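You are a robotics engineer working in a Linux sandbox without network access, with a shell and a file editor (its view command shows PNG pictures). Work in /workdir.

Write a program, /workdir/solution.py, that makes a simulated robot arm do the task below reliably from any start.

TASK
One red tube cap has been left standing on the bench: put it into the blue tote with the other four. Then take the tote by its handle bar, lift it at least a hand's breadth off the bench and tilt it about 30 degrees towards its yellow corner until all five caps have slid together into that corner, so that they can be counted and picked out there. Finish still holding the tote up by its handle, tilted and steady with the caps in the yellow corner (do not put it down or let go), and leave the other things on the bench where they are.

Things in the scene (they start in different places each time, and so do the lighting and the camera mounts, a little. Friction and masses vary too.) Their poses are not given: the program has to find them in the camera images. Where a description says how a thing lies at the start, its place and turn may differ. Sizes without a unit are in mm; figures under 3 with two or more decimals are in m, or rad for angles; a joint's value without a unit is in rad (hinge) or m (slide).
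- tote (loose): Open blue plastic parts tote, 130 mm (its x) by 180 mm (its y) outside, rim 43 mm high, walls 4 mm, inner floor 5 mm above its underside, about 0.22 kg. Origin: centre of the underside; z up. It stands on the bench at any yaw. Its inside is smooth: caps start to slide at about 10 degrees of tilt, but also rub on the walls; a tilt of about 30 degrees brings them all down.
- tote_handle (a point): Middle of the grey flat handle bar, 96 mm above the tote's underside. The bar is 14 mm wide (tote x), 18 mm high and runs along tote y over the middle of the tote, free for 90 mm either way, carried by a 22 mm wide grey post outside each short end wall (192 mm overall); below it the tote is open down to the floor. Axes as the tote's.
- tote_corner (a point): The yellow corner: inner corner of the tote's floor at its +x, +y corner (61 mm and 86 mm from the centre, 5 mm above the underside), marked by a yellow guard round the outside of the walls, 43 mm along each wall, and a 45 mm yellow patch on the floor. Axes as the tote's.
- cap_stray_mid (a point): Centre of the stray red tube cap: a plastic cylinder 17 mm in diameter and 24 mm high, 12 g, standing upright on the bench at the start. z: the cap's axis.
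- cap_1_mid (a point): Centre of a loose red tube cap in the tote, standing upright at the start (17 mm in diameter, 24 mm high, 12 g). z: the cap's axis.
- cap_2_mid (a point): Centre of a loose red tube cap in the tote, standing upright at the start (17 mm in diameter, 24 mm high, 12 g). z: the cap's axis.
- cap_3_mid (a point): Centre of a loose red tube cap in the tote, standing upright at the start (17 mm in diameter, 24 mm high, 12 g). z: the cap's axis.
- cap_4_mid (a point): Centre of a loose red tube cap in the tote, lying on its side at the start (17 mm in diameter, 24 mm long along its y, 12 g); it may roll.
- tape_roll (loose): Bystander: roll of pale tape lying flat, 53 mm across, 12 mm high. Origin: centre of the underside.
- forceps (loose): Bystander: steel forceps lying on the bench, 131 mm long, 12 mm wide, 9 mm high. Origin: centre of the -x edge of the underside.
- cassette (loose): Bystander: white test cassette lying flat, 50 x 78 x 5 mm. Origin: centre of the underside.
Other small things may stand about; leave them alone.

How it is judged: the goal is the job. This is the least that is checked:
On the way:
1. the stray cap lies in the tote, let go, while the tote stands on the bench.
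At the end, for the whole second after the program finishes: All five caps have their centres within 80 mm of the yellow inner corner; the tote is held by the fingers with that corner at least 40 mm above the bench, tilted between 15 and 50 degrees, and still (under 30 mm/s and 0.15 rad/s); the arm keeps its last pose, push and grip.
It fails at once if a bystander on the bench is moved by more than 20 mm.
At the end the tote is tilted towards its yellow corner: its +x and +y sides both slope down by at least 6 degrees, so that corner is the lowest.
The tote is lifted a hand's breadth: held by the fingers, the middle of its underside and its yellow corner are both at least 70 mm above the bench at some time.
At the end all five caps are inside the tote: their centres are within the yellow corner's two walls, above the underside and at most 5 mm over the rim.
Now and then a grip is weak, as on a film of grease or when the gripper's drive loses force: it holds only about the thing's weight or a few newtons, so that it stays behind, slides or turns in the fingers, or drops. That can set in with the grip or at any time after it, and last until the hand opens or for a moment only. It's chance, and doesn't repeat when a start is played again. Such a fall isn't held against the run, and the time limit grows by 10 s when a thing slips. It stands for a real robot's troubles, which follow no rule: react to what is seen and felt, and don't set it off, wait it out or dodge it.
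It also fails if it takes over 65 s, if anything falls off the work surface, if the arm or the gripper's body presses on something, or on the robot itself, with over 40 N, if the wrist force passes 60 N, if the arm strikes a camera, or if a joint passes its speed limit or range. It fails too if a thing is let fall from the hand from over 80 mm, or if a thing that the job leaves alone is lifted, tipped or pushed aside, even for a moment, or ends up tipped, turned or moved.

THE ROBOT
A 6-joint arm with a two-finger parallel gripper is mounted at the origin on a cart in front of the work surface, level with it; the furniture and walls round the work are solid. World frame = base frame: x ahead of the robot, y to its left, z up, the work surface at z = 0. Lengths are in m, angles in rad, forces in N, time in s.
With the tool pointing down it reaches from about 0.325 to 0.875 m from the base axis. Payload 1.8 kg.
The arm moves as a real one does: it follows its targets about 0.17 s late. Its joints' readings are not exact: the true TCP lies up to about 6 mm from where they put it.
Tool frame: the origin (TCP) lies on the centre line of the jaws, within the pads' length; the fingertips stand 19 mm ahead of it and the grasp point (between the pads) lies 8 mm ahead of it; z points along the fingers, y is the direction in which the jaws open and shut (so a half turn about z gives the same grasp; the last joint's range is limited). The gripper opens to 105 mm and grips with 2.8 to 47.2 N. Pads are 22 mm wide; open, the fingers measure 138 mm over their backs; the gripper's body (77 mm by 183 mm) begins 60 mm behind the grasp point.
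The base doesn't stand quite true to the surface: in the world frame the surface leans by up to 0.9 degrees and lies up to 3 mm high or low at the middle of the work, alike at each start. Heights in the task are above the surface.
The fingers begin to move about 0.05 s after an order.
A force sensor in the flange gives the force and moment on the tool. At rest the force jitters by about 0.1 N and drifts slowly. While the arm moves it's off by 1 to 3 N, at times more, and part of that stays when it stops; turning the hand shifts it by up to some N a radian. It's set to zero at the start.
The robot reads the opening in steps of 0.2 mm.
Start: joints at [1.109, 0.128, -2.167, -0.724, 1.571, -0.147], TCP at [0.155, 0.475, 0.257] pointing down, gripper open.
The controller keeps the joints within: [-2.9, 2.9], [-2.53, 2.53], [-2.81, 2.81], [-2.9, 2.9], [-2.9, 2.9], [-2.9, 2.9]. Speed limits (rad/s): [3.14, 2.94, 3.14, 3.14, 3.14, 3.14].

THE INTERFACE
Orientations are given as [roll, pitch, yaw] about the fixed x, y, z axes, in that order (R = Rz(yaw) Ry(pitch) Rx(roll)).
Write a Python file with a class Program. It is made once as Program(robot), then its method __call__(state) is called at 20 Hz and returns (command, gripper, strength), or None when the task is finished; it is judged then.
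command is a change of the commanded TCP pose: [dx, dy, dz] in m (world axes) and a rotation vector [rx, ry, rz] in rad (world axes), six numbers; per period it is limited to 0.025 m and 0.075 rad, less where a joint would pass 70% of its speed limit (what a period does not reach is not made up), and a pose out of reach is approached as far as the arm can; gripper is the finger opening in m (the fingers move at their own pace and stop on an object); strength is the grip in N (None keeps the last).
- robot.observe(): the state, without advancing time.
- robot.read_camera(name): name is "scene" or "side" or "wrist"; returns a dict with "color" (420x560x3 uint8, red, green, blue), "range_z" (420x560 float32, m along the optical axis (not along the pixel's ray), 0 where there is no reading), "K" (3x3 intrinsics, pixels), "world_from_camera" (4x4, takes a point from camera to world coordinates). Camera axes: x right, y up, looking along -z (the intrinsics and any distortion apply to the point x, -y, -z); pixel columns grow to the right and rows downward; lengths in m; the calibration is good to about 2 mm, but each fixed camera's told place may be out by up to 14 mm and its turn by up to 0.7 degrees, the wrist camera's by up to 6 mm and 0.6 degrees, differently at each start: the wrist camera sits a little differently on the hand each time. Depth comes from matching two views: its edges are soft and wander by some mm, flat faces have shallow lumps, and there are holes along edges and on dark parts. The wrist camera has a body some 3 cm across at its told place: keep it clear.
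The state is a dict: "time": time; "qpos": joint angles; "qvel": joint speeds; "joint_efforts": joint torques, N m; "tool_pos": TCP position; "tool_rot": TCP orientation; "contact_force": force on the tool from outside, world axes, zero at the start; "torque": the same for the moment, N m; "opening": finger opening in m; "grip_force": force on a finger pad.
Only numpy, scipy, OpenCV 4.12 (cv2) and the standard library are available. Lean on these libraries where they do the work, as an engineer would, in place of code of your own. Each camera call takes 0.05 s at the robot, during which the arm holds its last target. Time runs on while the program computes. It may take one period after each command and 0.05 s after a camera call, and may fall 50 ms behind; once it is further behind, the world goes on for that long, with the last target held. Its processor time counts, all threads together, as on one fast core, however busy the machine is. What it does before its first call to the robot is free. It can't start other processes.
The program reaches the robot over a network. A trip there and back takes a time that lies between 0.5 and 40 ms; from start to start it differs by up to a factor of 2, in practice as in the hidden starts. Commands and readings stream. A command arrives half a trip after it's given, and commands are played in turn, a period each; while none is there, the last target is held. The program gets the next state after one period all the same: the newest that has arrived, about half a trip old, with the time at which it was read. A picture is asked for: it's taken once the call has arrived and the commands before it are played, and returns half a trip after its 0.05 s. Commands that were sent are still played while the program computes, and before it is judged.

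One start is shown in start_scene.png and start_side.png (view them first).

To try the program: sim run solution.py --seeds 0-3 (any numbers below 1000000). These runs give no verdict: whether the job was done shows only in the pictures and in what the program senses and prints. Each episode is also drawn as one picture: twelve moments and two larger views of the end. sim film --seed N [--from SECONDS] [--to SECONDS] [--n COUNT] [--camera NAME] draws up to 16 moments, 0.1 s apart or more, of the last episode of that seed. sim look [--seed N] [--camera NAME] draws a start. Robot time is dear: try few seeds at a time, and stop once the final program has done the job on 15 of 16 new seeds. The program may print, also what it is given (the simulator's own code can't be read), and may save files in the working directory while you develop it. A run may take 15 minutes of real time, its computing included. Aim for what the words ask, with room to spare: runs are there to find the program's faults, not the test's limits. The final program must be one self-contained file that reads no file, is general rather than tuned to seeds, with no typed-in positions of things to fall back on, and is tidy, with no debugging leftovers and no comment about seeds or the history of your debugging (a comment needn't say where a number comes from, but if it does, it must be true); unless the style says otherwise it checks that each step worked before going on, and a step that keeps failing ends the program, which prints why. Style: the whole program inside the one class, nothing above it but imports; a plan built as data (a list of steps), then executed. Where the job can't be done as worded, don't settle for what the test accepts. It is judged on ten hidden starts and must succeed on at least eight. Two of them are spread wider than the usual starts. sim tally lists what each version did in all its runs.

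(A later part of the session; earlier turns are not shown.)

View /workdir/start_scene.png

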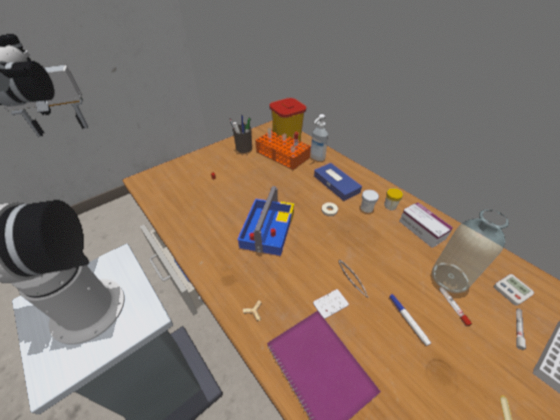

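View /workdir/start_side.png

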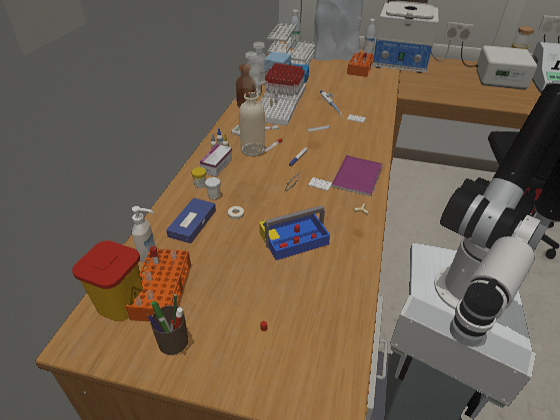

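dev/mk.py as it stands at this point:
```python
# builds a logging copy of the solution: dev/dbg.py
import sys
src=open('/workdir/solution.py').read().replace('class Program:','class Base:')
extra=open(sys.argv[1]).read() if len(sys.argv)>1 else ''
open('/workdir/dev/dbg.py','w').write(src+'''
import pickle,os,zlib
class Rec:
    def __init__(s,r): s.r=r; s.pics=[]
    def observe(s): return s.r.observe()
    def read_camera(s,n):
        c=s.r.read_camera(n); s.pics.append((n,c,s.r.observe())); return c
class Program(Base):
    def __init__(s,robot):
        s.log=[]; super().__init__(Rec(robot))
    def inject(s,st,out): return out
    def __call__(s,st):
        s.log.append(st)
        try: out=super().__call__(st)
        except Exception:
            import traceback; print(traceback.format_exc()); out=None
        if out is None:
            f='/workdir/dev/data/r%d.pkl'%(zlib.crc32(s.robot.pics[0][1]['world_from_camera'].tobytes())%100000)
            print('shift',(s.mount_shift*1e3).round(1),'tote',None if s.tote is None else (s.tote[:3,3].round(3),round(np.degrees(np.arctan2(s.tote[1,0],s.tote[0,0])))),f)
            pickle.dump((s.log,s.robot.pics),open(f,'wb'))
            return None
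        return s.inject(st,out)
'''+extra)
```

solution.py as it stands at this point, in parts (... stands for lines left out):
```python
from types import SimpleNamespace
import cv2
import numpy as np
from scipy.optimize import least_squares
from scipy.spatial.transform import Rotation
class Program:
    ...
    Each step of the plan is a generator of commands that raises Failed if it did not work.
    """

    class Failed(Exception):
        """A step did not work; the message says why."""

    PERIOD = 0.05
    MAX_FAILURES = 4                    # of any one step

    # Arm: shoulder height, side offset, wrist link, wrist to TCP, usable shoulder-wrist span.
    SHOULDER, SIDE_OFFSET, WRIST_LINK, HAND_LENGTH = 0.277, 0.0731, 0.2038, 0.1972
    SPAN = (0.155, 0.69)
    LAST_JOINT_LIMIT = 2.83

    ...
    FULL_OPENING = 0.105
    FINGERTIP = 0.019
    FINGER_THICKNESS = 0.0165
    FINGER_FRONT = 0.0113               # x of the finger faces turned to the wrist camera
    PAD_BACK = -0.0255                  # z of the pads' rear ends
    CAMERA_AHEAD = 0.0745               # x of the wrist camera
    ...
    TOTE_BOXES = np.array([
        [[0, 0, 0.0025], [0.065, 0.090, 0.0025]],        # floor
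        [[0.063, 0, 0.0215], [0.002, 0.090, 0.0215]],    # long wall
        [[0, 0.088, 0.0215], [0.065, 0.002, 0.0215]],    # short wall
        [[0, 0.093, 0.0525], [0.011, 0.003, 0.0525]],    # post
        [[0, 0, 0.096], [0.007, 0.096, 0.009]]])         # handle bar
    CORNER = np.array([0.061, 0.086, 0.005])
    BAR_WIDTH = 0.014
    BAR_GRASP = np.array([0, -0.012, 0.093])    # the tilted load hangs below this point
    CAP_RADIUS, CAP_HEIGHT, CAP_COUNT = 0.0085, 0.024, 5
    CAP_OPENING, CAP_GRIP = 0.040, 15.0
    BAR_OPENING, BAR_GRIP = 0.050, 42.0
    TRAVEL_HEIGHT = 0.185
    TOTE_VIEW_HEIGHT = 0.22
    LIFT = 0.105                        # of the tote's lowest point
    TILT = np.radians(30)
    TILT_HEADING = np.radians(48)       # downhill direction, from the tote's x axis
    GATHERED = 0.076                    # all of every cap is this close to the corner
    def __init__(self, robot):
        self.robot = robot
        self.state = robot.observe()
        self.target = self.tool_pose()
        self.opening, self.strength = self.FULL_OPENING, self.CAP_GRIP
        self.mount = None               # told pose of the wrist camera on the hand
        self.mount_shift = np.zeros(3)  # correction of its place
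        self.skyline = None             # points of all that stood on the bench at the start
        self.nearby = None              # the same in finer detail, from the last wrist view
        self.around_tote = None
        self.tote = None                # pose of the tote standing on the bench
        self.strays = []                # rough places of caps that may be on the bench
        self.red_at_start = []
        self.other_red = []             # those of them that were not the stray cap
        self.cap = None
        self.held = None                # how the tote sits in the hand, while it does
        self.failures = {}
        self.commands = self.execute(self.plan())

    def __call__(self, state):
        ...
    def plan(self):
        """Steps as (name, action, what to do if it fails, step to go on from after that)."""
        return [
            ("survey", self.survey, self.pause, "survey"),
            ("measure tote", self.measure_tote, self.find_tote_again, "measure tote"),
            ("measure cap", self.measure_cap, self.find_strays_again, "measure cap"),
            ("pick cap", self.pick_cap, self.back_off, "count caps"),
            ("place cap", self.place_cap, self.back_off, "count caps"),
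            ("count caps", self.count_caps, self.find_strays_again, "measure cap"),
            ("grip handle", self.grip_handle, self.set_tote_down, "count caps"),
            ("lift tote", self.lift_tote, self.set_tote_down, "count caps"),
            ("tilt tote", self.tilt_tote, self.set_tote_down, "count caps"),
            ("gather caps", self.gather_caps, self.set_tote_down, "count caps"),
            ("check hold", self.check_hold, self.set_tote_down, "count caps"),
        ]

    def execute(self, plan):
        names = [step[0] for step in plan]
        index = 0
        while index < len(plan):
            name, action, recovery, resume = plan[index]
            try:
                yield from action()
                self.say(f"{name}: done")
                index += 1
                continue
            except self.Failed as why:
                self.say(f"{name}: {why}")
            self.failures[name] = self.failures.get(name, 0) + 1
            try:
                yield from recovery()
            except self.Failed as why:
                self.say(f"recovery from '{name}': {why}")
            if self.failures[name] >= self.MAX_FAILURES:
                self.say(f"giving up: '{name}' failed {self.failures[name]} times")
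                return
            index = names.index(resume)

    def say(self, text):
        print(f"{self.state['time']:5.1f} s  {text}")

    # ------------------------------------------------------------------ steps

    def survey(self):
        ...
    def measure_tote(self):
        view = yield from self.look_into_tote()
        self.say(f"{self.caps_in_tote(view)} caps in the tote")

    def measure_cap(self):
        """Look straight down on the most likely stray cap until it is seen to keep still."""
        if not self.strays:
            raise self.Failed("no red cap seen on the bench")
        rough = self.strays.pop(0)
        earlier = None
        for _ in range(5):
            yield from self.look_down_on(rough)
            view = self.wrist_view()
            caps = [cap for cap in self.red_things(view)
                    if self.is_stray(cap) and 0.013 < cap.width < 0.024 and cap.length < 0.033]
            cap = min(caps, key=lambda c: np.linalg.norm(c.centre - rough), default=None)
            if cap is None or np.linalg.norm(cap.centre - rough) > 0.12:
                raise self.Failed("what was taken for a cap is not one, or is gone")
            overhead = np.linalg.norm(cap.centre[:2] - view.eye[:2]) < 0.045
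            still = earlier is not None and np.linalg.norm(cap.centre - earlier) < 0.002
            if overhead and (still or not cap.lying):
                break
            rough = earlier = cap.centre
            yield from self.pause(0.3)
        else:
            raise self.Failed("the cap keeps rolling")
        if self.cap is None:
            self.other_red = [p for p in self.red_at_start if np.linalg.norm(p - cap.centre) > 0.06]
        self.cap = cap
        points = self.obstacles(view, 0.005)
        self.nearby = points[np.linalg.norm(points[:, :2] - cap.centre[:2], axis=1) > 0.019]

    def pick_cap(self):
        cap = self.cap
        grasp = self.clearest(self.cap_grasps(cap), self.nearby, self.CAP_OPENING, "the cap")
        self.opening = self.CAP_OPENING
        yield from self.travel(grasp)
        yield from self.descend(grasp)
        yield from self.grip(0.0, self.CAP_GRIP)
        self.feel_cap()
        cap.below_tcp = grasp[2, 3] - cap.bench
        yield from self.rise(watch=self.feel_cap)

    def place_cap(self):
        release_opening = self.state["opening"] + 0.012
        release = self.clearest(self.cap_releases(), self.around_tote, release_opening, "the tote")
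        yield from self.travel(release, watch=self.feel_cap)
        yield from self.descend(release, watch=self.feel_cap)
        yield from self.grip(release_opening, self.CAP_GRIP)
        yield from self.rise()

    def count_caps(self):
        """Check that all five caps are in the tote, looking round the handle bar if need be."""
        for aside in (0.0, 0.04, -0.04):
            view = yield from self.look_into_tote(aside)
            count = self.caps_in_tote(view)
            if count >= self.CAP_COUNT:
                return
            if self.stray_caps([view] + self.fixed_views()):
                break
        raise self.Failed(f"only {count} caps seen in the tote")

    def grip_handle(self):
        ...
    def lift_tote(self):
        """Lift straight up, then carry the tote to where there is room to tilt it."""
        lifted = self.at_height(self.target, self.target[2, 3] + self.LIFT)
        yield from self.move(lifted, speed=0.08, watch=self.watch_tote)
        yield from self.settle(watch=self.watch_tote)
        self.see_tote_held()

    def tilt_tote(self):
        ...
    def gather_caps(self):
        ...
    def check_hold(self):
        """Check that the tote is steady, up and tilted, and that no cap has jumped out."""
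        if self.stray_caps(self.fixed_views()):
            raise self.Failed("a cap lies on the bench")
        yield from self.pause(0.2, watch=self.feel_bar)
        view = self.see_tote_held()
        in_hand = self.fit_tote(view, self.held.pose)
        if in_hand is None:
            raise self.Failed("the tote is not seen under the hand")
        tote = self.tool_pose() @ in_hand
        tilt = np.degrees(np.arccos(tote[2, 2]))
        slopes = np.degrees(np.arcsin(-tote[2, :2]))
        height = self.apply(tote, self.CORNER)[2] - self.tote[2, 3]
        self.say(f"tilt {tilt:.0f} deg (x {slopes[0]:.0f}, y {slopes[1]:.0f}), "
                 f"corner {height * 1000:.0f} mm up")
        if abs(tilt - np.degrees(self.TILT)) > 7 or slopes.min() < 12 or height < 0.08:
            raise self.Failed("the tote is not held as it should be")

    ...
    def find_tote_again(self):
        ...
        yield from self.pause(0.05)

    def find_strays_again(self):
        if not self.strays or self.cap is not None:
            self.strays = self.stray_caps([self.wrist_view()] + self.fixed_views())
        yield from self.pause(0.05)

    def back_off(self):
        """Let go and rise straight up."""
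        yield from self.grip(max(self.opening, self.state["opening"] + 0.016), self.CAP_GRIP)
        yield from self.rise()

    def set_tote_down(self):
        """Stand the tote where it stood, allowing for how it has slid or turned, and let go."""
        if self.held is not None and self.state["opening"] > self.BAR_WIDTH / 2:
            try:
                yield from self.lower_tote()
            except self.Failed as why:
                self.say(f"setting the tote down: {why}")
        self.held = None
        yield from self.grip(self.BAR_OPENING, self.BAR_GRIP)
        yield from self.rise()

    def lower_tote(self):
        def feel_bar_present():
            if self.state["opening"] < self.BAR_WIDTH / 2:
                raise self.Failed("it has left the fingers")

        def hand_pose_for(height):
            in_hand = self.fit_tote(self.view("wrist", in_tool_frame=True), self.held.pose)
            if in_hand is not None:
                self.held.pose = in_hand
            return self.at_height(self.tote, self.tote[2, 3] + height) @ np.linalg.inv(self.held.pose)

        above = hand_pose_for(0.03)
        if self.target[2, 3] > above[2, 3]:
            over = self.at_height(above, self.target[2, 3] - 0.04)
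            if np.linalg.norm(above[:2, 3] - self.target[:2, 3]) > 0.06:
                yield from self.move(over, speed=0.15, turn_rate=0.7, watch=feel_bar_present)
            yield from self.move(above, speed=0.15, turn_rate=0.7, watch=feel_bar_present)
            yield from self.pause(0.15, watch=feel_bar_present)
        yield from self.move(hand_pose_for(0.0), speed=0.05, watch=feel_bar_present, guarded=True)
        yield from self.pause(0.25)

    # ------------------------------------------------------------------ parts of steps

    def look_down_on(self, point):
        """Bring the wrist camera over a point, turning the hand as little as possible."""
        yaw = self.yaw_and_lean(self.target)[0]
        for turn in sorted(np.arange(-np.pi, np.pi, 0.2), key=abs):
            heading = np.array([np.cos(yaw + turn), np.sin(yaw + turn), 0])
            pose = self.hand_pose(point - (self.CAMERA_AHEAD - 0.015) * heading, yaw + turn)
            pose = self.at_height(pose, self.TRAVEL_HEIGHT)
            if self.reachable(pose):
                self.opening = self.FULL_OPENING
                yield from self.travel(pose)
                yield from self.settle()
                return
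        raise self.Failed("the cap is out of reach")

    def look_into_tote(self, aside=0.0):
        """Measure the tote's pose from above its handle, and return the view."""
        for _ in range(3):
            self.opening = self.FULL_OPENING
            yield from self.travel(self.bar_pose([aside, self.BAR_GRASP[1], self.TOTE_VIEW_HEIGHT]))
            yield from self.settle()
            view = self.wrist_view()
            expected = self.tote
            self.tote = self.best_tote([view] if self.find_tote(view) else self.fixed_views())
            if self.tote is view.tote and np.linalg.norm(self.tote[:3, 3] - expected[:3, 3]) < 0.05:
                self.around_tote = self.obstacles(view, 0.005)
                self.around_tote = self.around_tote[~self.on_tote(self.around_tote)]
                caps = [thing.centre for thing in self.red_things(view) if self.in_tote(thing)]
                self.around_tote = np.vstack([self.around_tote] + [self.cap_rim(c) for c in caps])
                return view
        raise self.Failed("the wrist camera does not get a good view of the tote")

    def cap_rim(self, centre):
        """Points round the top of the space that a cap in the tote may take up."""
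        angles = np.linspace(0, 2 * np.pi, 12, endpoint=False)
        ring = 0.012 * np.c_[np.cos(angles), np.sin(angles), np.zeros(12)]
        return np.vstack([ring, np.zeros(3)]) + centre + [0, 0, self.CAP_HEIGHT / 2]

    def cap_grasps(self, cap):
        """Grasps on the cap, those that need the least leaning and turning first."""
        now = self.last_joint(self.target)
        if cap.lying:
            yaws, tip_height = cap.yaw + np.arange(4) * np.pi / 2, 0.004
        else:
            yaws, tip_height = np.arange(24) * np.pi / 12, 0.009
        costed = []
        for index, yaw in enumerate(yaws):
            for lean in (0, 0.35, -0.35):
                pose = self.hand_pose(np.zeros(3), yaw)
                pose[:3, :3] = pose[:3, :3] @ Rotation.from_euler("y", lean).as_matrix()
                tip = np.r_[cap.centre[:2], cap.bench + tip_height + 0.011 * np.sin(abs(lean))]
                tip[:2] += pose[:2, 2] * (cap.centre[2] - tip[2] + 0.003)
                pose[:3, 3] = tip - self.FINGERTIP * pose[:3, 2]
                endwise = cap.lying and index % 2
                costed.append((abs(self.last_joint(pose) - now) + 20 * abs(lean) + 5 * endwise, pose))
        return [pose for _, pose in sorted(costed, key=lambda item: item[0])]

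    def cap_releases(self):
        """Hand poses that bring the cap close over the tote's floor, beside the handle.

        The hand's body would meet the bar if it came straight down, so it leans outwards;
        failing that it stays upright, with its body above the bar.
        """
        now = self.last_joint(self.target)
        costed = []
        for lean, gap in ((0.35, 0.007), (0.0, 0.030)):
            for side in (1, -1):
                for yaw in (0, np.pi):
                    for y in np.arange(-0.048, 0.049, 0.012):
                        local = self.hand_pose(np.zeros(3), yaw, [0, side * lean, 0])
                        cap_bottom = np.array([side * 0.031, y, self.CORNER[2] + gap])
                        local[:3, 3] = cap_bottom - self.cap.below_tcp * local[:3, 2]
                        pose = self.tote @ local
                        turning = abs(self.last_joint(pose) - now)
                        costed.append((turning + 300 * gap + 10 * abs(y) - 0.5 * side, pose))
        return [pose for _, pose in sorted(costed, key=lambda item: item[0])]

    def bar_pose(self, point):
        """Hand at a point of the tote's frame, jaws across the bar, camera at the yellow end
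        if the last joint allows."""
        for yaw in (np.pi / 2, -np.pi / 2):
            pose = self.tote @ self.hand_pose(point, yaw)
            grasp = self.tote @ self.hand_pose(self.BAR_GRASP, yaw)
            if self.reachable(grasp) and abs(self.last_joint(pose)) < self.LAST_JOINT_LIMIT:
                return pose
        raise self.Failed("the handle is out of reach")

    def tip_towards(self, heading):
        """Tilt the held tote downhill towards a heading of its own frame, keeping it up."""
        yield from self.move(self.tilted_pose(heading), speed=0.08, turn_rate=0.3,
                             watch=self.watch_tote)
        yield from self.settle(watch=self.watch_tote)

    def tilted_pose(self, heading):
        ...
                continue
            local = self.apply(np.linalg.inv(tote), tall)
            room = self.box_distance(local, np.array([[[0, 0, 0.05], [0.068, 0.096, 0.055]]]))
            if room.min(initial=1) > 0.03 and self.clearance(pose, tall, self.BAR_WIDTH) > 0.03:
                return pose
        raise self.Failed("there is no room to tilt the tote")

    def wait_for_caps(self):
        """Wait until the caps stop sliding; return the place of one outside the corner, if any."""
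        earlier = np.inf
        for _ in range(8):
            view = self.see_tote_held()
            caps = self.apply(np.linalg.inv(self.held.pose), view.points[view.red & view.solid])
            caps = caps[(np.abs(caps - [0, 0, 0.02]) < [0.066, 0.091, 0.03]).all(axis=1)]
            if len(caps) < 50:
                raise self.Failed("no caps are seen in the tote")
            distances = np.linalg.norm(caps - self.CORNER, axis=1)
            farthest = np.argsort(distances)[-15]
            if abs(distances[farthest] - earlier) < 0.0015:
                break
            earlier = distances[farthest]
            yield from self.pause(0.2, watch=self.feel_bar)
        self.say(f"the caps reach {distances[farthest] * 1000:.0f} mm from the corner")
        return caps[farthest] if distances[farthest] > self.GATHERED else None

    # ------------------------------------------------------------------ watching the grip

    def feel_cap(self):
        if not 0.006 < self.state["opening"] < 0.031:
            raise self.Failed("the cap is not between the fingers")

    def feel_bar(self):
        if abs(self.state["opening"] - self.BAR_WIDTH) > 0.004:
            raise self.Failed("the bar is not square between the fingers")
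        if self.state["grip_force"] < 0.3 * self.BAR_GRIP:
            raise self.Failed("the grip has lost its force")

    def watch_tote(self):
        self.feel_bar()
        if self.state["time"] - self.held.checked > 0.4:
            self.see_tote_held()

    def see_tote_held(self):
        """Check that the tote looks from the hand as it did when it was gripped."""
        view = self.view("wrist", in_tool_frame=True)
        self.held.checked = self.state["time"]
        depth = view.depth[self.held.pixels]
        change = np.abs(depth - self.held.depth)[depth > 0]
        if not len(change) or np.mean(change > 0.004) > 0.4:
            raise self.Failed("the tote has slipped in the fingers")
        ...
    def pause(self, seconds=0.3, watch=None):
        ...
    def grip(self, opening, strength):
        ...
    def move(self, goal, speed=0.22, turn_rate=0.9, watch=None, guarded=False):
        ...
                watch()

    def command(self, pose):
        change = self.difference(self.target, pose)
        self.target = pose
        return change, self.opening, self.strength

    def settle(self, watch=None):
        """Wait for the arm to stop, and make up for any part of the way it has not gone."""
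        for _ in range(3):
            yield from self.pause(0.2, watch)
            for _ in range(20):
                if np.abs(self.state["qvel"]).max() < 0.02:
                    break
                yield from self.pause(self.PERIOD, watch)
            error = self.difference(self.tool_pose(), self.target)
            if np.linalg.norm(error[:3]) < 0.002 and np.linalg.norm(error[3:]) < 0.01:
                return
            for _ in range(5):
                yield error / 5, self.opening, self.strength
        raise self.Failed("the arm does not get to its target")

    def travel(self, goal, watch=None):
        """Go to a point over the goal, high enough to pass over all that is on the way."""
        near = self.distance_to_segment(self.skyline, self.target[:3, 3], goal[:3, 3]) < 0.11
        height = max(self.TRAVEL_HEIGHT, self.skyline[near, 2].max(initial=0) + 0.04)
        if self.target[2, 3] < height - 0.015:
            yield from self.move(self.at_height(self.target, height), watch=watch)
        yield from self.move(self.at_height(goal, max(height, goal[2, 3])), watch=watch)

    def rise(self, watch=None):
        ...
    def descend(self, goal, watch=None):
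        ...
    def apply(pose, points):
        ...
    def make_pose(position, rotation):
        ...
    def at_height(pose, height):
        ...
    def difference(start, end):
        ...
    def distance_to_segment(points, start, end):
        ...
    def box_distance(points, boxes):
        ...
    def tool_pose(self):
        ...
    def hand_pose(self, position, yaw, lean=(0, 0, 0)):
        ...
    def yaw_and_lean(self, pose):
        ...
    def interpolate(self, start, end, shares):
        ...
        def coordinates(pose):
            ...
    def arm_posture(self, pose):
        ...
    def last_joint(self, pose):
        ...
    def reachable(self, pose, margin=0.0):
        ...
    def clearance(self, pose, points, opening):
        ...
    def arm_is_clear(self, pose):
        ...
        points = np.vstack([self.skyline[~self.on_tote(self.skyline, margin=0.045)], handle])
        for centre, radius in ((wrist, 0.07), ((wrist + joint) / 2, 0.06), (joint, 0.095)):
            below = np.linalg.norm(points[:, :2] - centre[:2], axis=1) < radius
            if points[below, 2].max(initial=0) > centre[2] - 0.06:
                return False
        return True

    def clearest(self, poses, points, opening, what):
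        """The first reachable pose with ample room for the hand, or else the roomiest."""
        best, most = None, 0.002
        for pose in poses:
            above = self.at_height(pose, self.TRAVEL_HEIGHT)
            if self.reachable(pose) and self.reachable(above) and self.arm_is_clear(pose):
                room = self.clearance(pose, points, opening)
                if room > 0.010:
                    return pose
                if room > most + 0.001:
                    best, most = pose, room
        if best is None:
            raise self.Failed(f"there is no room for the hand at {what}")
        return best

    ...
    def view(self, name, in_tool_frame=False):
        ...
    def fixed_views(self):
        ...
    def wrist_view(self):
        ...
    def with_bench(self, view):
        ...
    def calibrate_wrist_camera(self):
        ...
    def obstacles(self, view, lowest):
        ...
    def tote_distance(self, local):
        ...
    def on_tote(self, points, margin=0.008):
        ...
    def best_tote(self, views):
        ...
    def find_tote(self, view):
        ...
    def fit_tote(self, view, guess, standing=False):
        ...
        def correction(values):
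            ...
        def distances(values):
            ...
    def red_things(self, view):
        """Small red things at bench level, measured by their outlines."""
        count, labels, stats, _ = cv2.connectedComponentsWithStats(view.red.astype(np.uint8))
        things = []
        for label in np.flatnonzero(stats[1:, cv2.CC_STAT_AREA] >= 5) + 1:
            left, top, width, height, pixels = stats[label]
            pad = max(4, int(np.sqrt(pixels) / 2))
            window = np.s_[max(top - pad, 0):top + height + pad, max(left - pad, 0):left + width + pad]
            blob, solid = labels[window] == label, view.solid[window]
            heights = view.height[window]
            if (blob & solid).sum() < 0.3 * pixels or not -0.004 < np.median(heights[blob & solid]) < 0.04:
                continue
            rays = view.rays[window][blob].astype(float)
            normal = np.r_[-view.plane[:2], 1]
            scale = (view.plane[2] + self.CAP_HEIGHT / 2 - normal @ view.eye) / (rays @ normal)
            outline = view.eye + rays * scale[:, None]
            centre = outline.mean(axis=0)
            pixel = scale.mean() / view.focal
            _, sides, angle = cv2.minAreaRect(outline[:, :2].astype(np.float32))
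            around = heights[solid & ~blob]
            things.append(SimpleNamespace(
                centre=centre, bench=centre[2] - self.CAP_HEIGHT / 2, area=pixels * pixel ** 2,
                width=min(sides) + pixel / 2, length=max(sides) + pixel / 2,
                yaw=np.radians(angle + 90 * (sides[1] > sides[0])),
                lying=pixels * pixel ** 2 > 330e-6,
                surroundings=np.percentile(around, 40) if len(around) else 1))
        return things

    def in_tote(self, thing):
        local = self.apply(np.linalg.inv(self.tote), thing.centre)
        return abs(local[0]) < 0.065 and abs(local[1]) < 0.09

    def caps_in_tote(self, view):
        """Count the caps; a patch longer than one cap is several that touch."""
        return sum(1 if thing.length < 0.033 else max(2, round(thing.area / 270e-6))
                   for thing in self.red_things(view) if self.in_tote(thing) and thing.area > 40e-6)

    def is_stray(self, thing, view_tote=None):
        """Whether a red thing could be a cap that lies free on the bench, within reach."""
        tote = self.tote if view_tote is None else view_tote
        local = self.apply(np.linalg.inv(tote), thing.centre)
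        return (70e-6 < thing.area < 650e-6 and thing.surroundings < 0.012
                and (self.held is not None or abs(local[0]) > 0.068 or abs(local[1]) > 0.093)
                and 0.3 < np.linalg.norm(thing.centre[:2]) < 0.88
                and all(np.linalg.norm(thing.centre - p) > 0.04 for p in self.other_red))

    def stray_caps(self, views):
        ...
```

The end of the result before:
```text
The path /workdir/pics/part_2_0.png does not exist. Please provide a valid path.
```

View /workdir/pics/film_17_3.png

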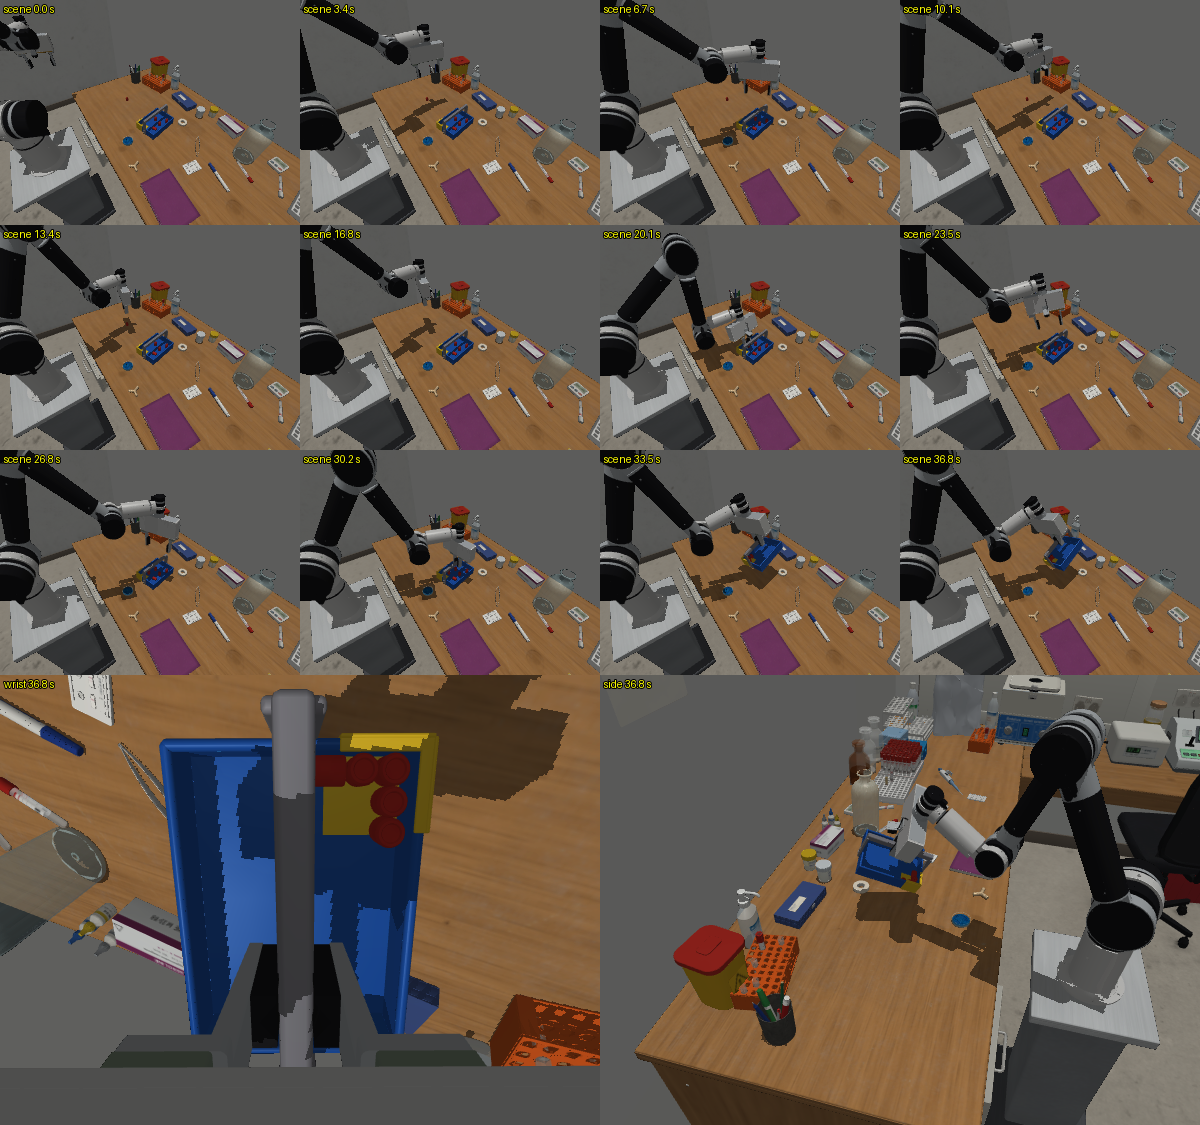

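```bash
cd /workdir; python3 - <<'E'
s=open('solution.py').read()
def rep(a,b):
    global s
    assert s.count(a)==1,a
    s=s.replace(a,b)
def between(a,b,new):
    global s
    i=s.index(a); j=s.index(b,i); s=s[:i]+new+s[j:]
between('    def settle(','    def travel(','''    def settle(self, watch=None):
        """Wait for the arm to stop, and make up for any part of the way it has not gone."""
        for _ in range(3):
            yield from self.pause(0.2, watch)
            for _ in range(16):
                error = self.difference(self.tool_pose(), self.target)
                if np.abs(self.state["qvel"]).max() < 0.03 and np.linalg.norm(error[:3]) < 0.003:
                    break
                yield from self.pause(self.PERIOD, watch)
            if np.linalg.norm(error[:3]) < 0.006 and np.linalg.norm(error[3:]) < 0.03:
                return
            for _ in range(5):
                yield error / 5, self.opening, self.strength
        raise self.Failed("the arm does not get to its target")

''')
rep('self.measure_cap, self.find_strays_again, "measure cap"','self.measure_cap, self.pause, "count caps"')
rep('MAX_FAILURES = 4 ','MAX_FAILURES = 5 ')
between('    def back_off(','    # ------------------------------------------------------------------ parts','''    def back_off(self):
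        """Let go and rise; a cap still held high is first put back where it came from."""
        if self.state["grip_force"] > 1 and self.state["opening"] > 0.006 and self.target[2, 3] > 0.07:
            yield from self.travel(self.cap.grasp)
            yield from self.try_to(self.descend(self.cap.grasp))
        yield from self.grip(max(self.opening, self.state["opening"] + 0.016), self.CAP_GRIP)
        yield from self.rise()

    def set_tote_down(self):
        """Stand the tote where it stood, if it is still in the fingers; let go and rise."""
        if self.held is not None:
            yield from self.try_to(self.lower_tote())
        self.held = None
        yield from self.grip(self.BAR_OPENING, self.BAR_GRIP)
        yield from self.rise()

    def lower_tote(self):
        """Level the tote and lower it, allowing for how it has slid or turned in the fingers."""
        def feel_bar_present():
            if self.state["opening"] < self.BAR_WIDTH / 2:
                raise self.Failed("the tote has left the fingers")

        def standing_pose(rotation=None):
            in_hand = self.fit_tote(self.view("wrist", in_tool_frame=True), self.held.pose)
            if in_hand is not None:
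                self.held.pose = in_hand
            if rotation is None:
                yaw, lean = self.yaw_and_lean(self.tote @ np.linalg.inv(self.held.pose))
                lean *= min(1, 0.3 / (np.linalg.norm(lean) + 1e-9))
                rotation = self.hand_pose(np.zeros(3), yaw, lean)[:3, :3]
            bar_in_hand = self.apply(self.held.pose, self.BAR_GRASP)
            position = self.apply(self.tote, self.BAR_GRASP) - rotation @ bar_in_hand
            return self.make_pose(position, Rotation.from_matrix(rotation))

        feel_bar_present()
        standing = standing_pose()
        above = self.at_height(standing, standing[2, 3] + 0.035)
        if self.target[2, 3] > above[2, 3]:
            if np.linalg.norm(above[:2, 3] - self.target[:2, 3]) > 0.04:
                over = self.at_height(above, max(self.target[2, 3] - 0.045, above[2, 3]))
                yield from self.move(over, speed=0.15, turn_rate=0.7, watch=feel_bar_present)
            yield from self.move(above, speed=0.15, turn_rate=0.7, watch=feel_bar_present)
            yield from self.pause(0.15, watch=feel_bar_present)
            standing = standing_pose(standing[:3, :3])
        yield from self.move(standing, speed=0.04, watch=feel_bar_present, guarded=True)
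        yield from self.pause(0.2)

''')
rep('''            try:
                yield from recovery()
            except self.Failed as why:
                self.say(f"recovery from '{name}': {why}")
''','''            yield from self.try_to(recovery())
''')
rep('''    def say(self''','''    def try_to(self, commands):
        """Run part of a recovery, which goes on even if that part fails."""
        try:
            yield from commands
        except self.Failed as why:
            self.say(f"while recovering: {why}")

    def say(self''')
rep('''        cap.below_tcp = grasp[2, 3] - cap.bench
''','')
rep('''        self.opening = self.CAP_OPENING
''','''        cap.grasp, cap.below_tcp = grasp, grasp[2, 3] - cap.bench
        self.opening = self.CAP_OPENING
''')
rep('''        view = yield from self.look_into_tote()
''','''        view = yield from self.look_into_tote(either_way=True)
''')
rep('def look_into_tote(self, aside=0.0):','def look_into_tote(self, aside=0.0, either_way=False):')
rep('''            yield from self.travel(self.bar_pose([aside, self.BAR_GRASP[1], self.TOTE_VIEW_HEIGHT]))
''','''            yield from self.travel(self.bar_pose([aside, 0, self.TOTE_VIEW_HEIGHT], either_way))
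''')
between('    def bar_pose(','    def tip_towards(','''    def bar_pose(self, point, either_way=False):
        """Hand at a point of the tote's frame, with its jaws across the bar.

        The camera is at the yellow end if the last joint allows, or, if either way will do,
        at the end that takes less turning.
        """
        yaws = [np.pi / 2, -np.pi / 2]
        poses = [self.tote @ self.hand_pose(point, yaw) for yaw in yaws
                 if self.reachable(self.tote @ self.hand_pose(self.BAR_GRASP, yaw))]
        poses = [pose for pose in poses if abs(self.last_joint(pose)) < self.LAST_JOINT_LIMIT]
        if not poses:
            raise self.Failed("the handle is out of reach")
        if either_way:
            return min(poses, key=lambda pose: abs(self.last_joint(pose) - self.last_joint(self.target)))
        return poses[0]

''')
rep('''        now = self.last_joint(self.target)
        costed = []
        for lean, gap''','''        now, then = self.last_joint(self.target), self.last_joint(self.bar_pose(self.BAR_GRASP))
        costed = []
        for lean, gap''')
rep("turning = abs(self.last_joint(pose) - now)","turning = abs(self.last_joint(pose) - now) + abs(self.last_joint(pose) - then)")
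rep('''        """Lift straight up, then carry the tote to where there is room to tilt it."""
''','')
rep('''        if self.stray_caps(self.fixed_views()):
            raise''','''        strays = self.stray_caps(self.fixed_views())
        if any(np.linalg.norm(place - self.tote[:3, 3]) < 0.3 for place in strays):
            raise''')
open('solution.py','w').write(s)
E
cat > dev/inj.py <<'E'
    def say(s,t):
        super().say(t)
        if t.endswith('done'): s.__dict__.setdefault('marks',{}).setdefault(t.split(':')[0],s.state['time'])
    def inject(s,st,out):
        m=s.__dict__.get('marks',{}); t=st['time']
        if 'pick cap' in m and 0.3<t-m['pick cap']<0.5: return out[0],0.04,out[2]
        if 'lift tote' in m and 1.7<t-m['lift tote']<1.95: return out[0],0.03,out[2]
        return out
E
python3 dev/mk.py dev/inj.py; sim run dev/dbg.py --seeds 2,4,7
```

```text
seed 2: stopped at 38.35 s: the program stopped with an error, or used up its computing time (38.35 s)
  peaks (forces smoothed over 0.04 s; joint_speed as a share of its limit): {'wrist_N': 1.27, 'joint_speed': 0.43}
  printed:
    Traceback (most recent call last):
      File "/workdir/dev/dbg.py", line 935, in __call__
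        pickle.dump((s.log,s.robot.pics),open(f,'wb'))
        ~~~~~~~~~~~^^^^^^^^^^^^^^^^^^^^^^^^^^^^^^^^^^^
    OSError: [Errno 27] File too large
      0.3 s  survey: done
      2.5 s  4 caps in the tote
      2.5 s  measure tote: done
      4.3 s  measure cap: done
      8.8 s  pick cap: done
      9.3 s  place cap: the cap is not between the fingers
     11.4 s  count caps: only 4 caps seen in the tote
     14.4 s  measure cap: done
     19.9 s  pick cap: done
     25.0 s  place cap: done
     28.8 s  count caps: only 3 caps seen in the tote
     29.1 s  measure cap: no red cap seen on the bench
     31.9 s  count caps: only 3 caps seen in the tote
     32.2 s  measure cap: no red cap seen on the bench
     35.0 s  count caps: only 3 caps seen in the tote
     35.3 s  measure cap: no red cap seen on the bench
     38.0 s  count caps: only 3 caps seen in the tote
     38.4 s  giving up: 'count caps' failed 5 times
    shift [5.2 1.1 0.6] tote (array([ 0.483,  0.229, -0.008]), -96) /workdir/dev/data/r75417.pkl
seed 4: stopped at 75.00 s: out of time (75.0 s, 0.05 s of it while the program computed)
  peaks (forces smoothed over 0.04 s; joint_speed as a share of its limit): {'wrist_N': 3.91, 'joint_speed': 0.46}
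  printed:
      0.3 s  survey: done
      3.3 s  4 caps in the tote
      3.3 s  measure tote: done
      5.1 s  measure cap: done
      9.6 s  pick cap: done
     10.1 s  place cap: the cap is not between the fingers
     12.1 s  count caps: only 4 caps seen in the tote
     15.3 s  measure cap: done
     20.8 s  pick cap: done
     26.3 s  place cap: done
     28.7 s  count caps: done
     31.4 s  grip handle: done
     33.2 s  lift tote: done
     35.0 s  tilt tote: the grip has lost its force
     35.4 s  while recovering: the tote has left the fingers
     44.2 s  count caps: done
     46.9 s  grip handle: done
     47.9 s  lift tote: the tote has slipped in the fingers
     51.7 s  count caps: done
     54.5 s  grip handle: done
     56.2 s  lift tote: done
     58.4 s  tilt tote: done
     58.4 s  gather caps: no caps are seen in the tote
     62.6 s  count caps: done
     65.4 s  grip handle: done
     67.1 s  lift tote: done
     69.3 s  tilt tote: done
     69.3 s  gather caps: no caps are seen in the tote
     73.5 s  count caps: done
seed 7: ran (45.76 s, 0.07 s of it while the program computed)
  peaks (forces smoothed over 0.04 s; joint_speed as a share of its limit): {'wrist_N': 3.13, 'joint_speed': 0.55}
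  printed:
      0.3 s  survey: done
      3.8 s  4 caps in the tote
      3.8 s  measure tote: done
      5.2 s  measure cap: done
      9.7 s  pick cap: done
     10.2 s  place cap: the cap is not between the fingers
     12.0 s  count caps: only 4 caps seen in the tote
     14.7 s  measure cap: done
     20.3 s  pick cap: done
     25.7 s  place cap: done
     27.8 s  count caps: done
     30.6 s  grip handle: done
     32.3 s  lift tote: done
     34.2 s  tilt tote: the grip has lost its force
     34.6 s  while recovering: the tote has left the fingers
     37.1 s  count caps: done
     39.8 s  grip handle: done
     41.6 s  lift tote: done
     43.7 s  tilt tote: done
     44.0 s  the caps reach 55 mm from the corner
     44.0 s  gather caps: done
     44.4 s  tilt 31 deg (x 19, y 23), corner 113 mm up
     44.4 s  check hold: done
    shift [0.9 3.4 2.5] tote (array([ 0.439, -0.109, -0.006]), -58) /workdir/dev/data/r70697.pkl
seed 2 drawn, picture: /workdir/pics/film_20_2.png
seed 4 drawn, picture: /workdir/pics/film_20_4.png
seed 7 drawn, picture: /workdir/pics/film_20_7.png
3 run
```

View /workdir/pics/film_20_2.png

View /workdir/pics/film_20_4.png

```bash
cd /workdir; wc -l solution.py; sim film --seed 4 --from 46 --to 59 --n 16 --camera wrist; sim film --seed 2 --from 21 --to 28.7 --n 12 --camera wrist; ls -la dev/data
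```

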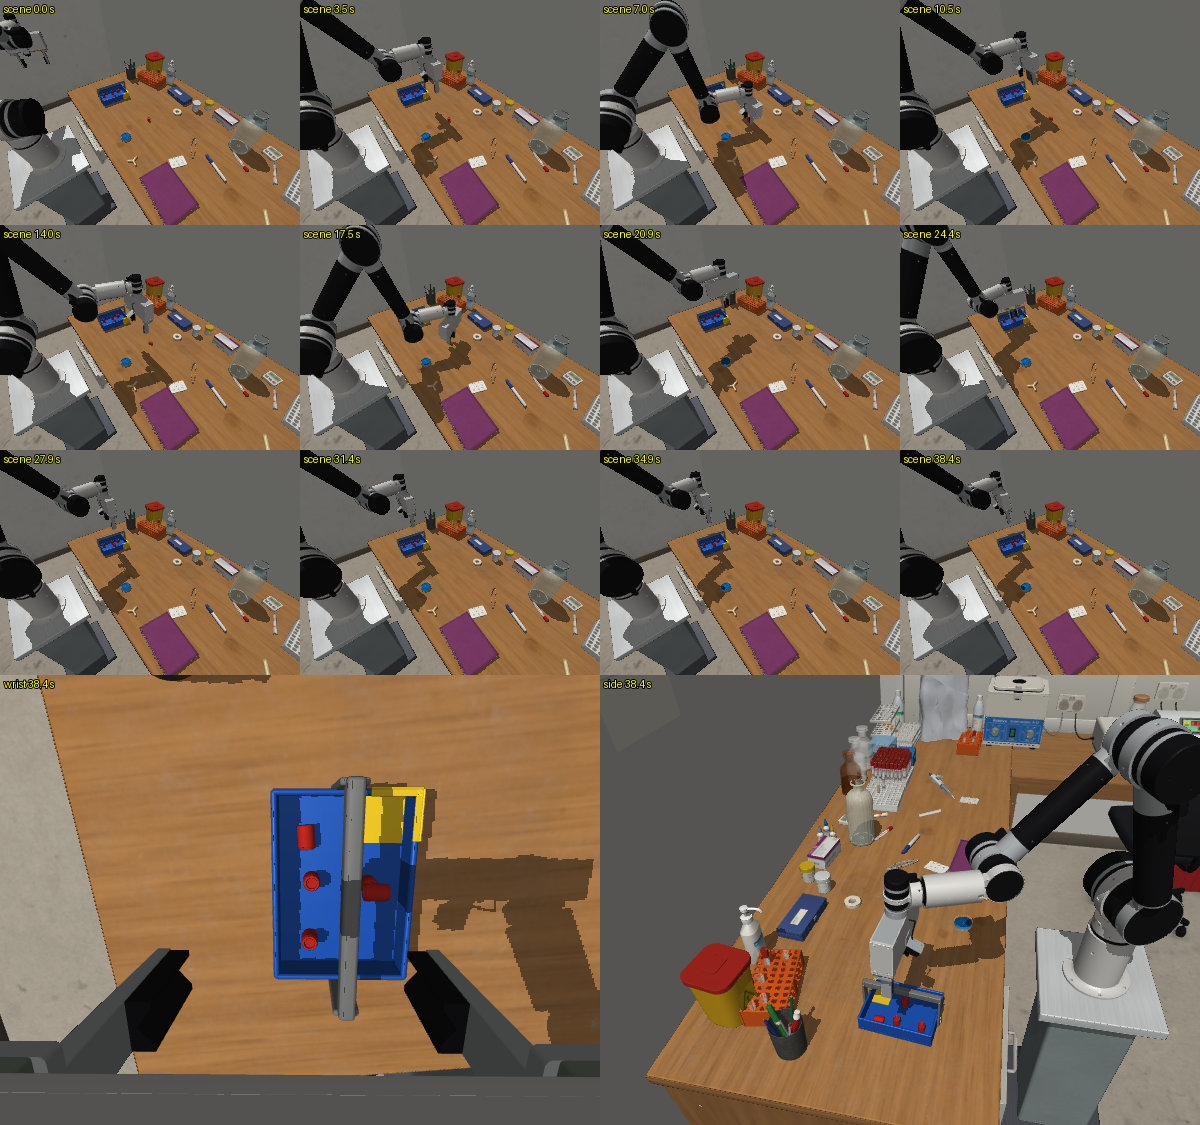

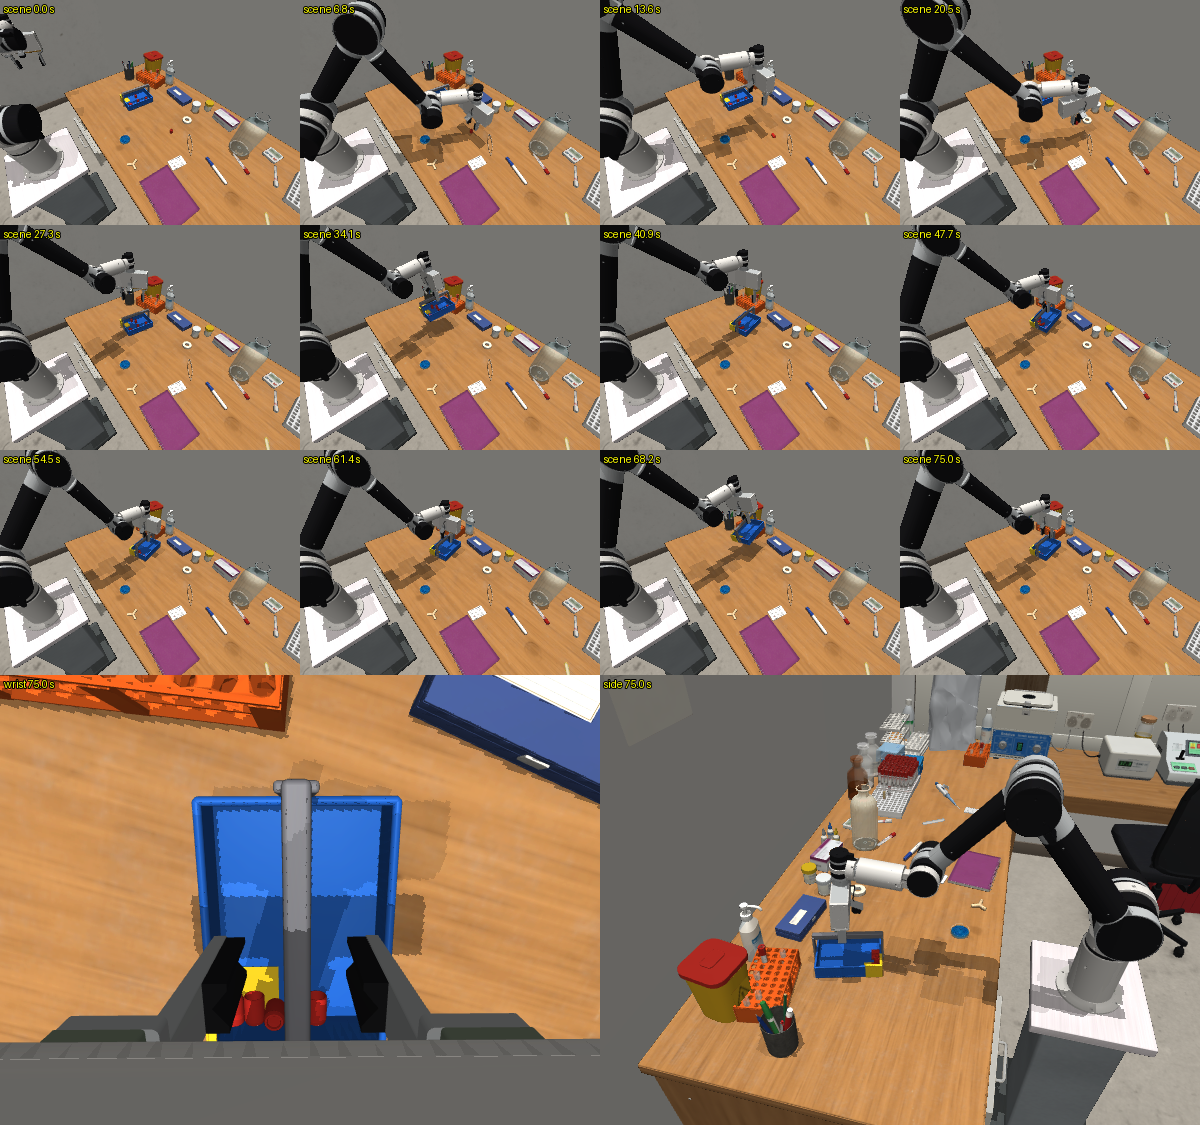

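```text
915 solution.py
picture: /workdir/pics/part_2_4.png
picture: /workdir/pics/part_3_2.png
total 366792
drwxr-xr-x 2 agent agent     4096 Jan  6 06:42 .
drwxr-xr-x 3 agent agent     4096 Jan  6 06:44 ..
-rw-r--r-- 1 agent agent 24814467 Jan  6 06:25 p0.pkl
-rw-r--r-- 1 agent agent 34825515 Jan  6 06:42 r29365.pkl
-rw-r--r-- 1 agent agent 34833531 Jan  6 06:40 r31781.pkl
-rw-r--r-- 1 agent agent 36475316 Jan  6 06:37 r67452.pkl
-rw-r--r-- 1 agent agent 34823511 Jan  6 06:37 r69540.pkl
-rw-r--r-- 1 agent agent 66317051 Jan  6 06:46 r70697.pkl
-rw-r--r-- 1 agent agent 34836036 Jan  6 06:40 r74713.pkl
-rw-r--r-- 1 agent agent 67108864 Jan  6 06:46 r75417.pkl
-rw-r--r-- 1 agent agent 36585554 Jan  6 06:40 r80989.pkl
-rw-r--r-- 1 agent agent  4942159 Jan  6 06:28 s_287452.pkl
```

```bash
cd /workdir; python3 - <<'E'
s=open('solution.py').read()
def rep(a,b):
    global s
    assert s.count(a)==1,a
    s=s.replace(a,b)
def between(a,b,new):
    global s
    i=s.index(a); j=s.index(b,i); s=s[:i]+new+s[j:]
between('    def wait_for_caps(','    # ------------------------------------------------------------------ watching','''    def wait_for_caps(self):
        """Wait until the caps stop sliding; return the place of one outside the corner, if any."""
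        earlier = np.inf
        for _ in range(8):
            places = [self.farthest_cap(self.see_tote_held(), self.held.pose)]
            corner_behind_fingers = self.apply(self.held.pose, self.CORNER)[0] < 0
            if corner_behind_fingers:
                for view in self.fixed_views():
                    tote = self.fit_tote(view, self.tool_pose() @ self.held.pose)
                    places.append(None if tote is None else self.farthest_cap(view, tote))
            places = [place for place in places if place is not None]
            if not places and not corner_behind_fingers:
                raise self.Failed("no caps are seen in the tote")
            reaches = [np.linalg.norm((place - self.CORNER)[:2]) for place in places]
            reach = max(reaches, default=0)
            if abs(reach - earlier) < 0.003:
                break
            earlier = reach
            yield from self.pause(0.2, watch=self.feel_bar)
        self.say(f"the caps reach {reach * 1000:.0f} mm from the corner" if places
                 else "the corner is out of sight, but no cap is seen outside it")
        return places[np.argmax(reaches)] if reach > self.GATHERED else None

    def farthest_cap(self, view, tote):
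        """Of all red seen from above in the tote, the point farthest from the corner, or None."""
        eye = self.apply(np.linalg.inv(tote), view.eye)
        if eye[2] < 0.6 * np.linalg.norm(eye):
            return None
        rays = view.rays[view.red] @ tote[:3, :3]
        rays = rays[rays[:, 2] < -0.1]
        places = eye + rays * ((0.02 - eye[2]) / rays[:, 2:])
        places = places[(np.abs(places[:, :2]) < self.CORNER[:2] + 0.003).all(axis=1)]
        specks = 1 + int(20e-6 * (view.focal / np.linalg.norm(eye)) ** 2)
        if len(places) < 3 * specks:
            return None
        return places[np.argsort(np.linalg.norm(places - self.CORNER, axis=1))[-specks]]

''')
rep('''                self.around_tote = self.obstacles(view, 0.005)
                self.around_tote = self.around_tote[~self.on_tote(self.around_tote)]
                caps = [thing.centre for thing in self.red_things(view) if self.in_tote(thing)]
                self.around_tote = np.vstack([self.around_tote] + [self.cap_rim(c) for c in caps])
                return view
''','''                points = self.obstacles(view, 0.005)
                self.around_tote = points[~self.on_tote(points)]
                self.contents = [thing for thing in self.red_things(view) if self.in_tote(thing)]
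                return view
''')
between('    def cap_rim(','    def cap_grasps(','')
rep('''        self.around_tote = None
''','''        self.around_tote = None         # and from the last wrist view of the tote
        self.contents = []              # red things in the tote
''')
between('    def place_cap(','        yield from self.travel(release','''    def place_cap(self):
        release_opening = self.state["opening"] + 0.010
        cap_tops = [thing.outline + [0, 0, self.CORNER[2] + self.CAP_HEIGHT / 2] for thing in self.contents]
        release = self.clearest(self.cap_releases(), np.vstack([self.around_tote] + cap_tops),
                                release_opening, "the tote", ample=0.007)
''')
rep('"the cap")\n','"the cap",\n                              ample=0.012)\n')
rep('def clearest(self, poses, points, opening, what):','def clearest(self, poses, points, opening, what, ample):')
rep('if room > 0.010:','if room > ample:')
between('    def cap_releases(','    def bar_pose(','''    def cap_releases(self):
        """Hand poses that bring the cap close over a free part of the tote's floor.

        The hand's body would meet the bar if it came straight down, so it leans outwards;
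        failing that it stays upright, with its body above the bar.
        """
        now, then = self.last_joint(self.target), self.last_joint(self.bar_pose(self.BAR_GRASP))
        taken = np.vstack([np.empty((0, 3))] + [thing.outline for thing in self.contents])
        taken = self.apply(np.linalg.inv(self.tote), taken)[:, :2]
        spots = [(side * 0.031, y) for side in (1, -1) for y in np.arange(-0.048, 0.049, 0.012)]
        costed = []
        for x, y in spots:
            if np.linalg.norm(taken - [x, y], axis=1).min(initial=1) < 0.018:
                continue
            for lean, gap in ((0.35, 0.007), (0.35, 0.024), (0.0, 0.035)):
                for yaw in (0, np.pi):
                    local = self.hand_pose(np.zeros(3), yaw, [0, np.sign(x) * lean, 0])
                    local[:3, 3] = [x, y, self.CORNER[2] + gap] - self.cap.below_tcp * local[:3, 2]
                    pose = self.tote @ local
                    last = self.last_joint(pose)
                    costed.append((abs(last - now) + abs(last - then) + 300 * gap + 10 * abs(y), pose))
        return [pose for _, pose in sorted(costed, key=lambda item: item[0])]

''')
rep('''        view = yield from self.look_into_tote(either_way=True)
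        self.say(f"{self.caps_in_tote(view)} caps in the tote")''','''        yield from self.look_into_tote(either_way=True)
        self.say(f"{self.caps_in_tote()} caps in the tote")''')
rep('count = self.caps_in_tote(view)','count = self.caps_in_tote()')
between('    def caps_in_tote(','    def is_stray(','''    def caps_in_tote(self):
        """Count the caps; a patch longer or higher than one cap is several that touch."""
        return sum(1 if thing.length < 0.033 and thing.height < 0.035 else max(2, round(thing.area / 270e-6))
                   for thing in self.contents if thing.area > 40e-6)

''')
rep('''            if (blob & solid).sum() < 0.3 * pixels or not -0.004 < np.median(heights[blob & solid]) < 0.04:
                continue
''','''            if (blob & solid).sum() < 0.3 * pixels:
                continue
            level = np.median(heights[blob & solid])
            if not -0.004 < level < 0.06:
                continue
''')
rep('''area=pixels * pixel ** 2,
''','''height=level,
                outline=outline[::max(1, pixels // 80)], area=pixels * pixel ** 2,
''')
rep('thing.area < 650e-6 and thing.surroundings','thing.area < 650e-6 and thing.height < 0.035 and thing.surroundings')
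open('solution.py','w').write(s)
m=open('dev/mk.py').read()
m=m.replace("pickle.dump((s.log,s.robot.pics),open(f,'wb'))","P=s.robot.pics; pickle.dump((s.log,P if len(P)<38 else P[:12]+P[-25:]),open(f,'wb'))")
open('dev/mk.py','w').write(m)
E
cat > dev/inj.py <<'E'
    def bar_pose(s,point,either_way=False):
        return s.tote @ s.hand_pose(point,-np.pi/2)
    def farthest_cap(s,v,t):
        r=super().farthest_cap(v,t); print('   far',v.focal.round(),None if r is None else (r*1e3).round()); return r
E
python3 dev/mk.py dev/inj.py; sim run dev/dbg.py --seeds 3,6
```

```text
seed 3: ran (26.82 s, 0.05 s of it while the program computed)
  peaks (forces smoothed over 0.04 s; joint_speed as a share of its limit): {'wrist_N': 4.2, 'joint_speed': 0.45}
  printed:
      0.3 s  survey: done
      3.8 s  4 caps in the tote
      3.8 s  measure tote: done
      5.5 s  measure cap: done
     10.0 s  pick cap: done
     15.8 s  place cap: done
     17.9 s  count caps: done
     20.7 s  grip handle: done
     22.4 s  lift tote: done
     24.6 s  tilt tote: done
       far 329.0 [46. 33. 20.]
       far 428.0 [11. 69. 20.]
       far 287.0 [49. 40. 20.]
       far 329.0 [46. 33. 20.]
       far 428.0 [13. 70. 20.]
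       far 287.0 [16. 73. 20.]
     25.0 s  the caps reach 55 mm from the corner
     25.0 s  gather caps: done
     25.5 s  tilt 29 deg (x 19, y 21), corner 113 mm up
     25.5 s  check hold: done
    shift [0.4 1.4 3.9] tote (array([ 0.558, -0.113, -0.008]), 102) /workdir/dev/data/r80989.pkl
seed 6: ran (25.94 s)
  peaks (forces smoothed over 0.04 s; joint_speed as a share of its limit): {'wrist_N': 4.05, 'joint_speed': 0.36}
  printed:
      0.3 s  survey: done
      3.5 s  4 caps in the tote
      3.5 s  measure tote: done
      4.7 s  measure cap: done
      9.2 s  pick cap: done
     15.0 s  place cap: done
     17.1 s  count caps: done
     19.9 s  grip handle: done
     21.6 s  lift tote: done
     23.8 s  tilt tote: done
       far 329.0 [51. 32. 20.]
       far 428.0 [53. 41. 20.]
       far 287.0 None
       far 329.0 [51. 32. 20.]
       far 428.0 [55. 40. 20.]
       far 287.0 None
     24.2 s  the caps reach 55 mm from the corner
     24.2 s  gather caps: done
     24.6 s  tilt 29 deg (x 20, y 21), corner 113 mm up
     24.6 s  check hold: done
    shift [ 0.5 -0.2  6.2] tote (array([ 0.62 ,  0.036, -0.01 ]), 76) /workdir/dev/data/r29365.pkl
seed 3 drawn, picture: /workdir/pics/film_22_3.png
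seed 6 drawn, picture: /workdir/pics/film_22_6.png
2 run
```

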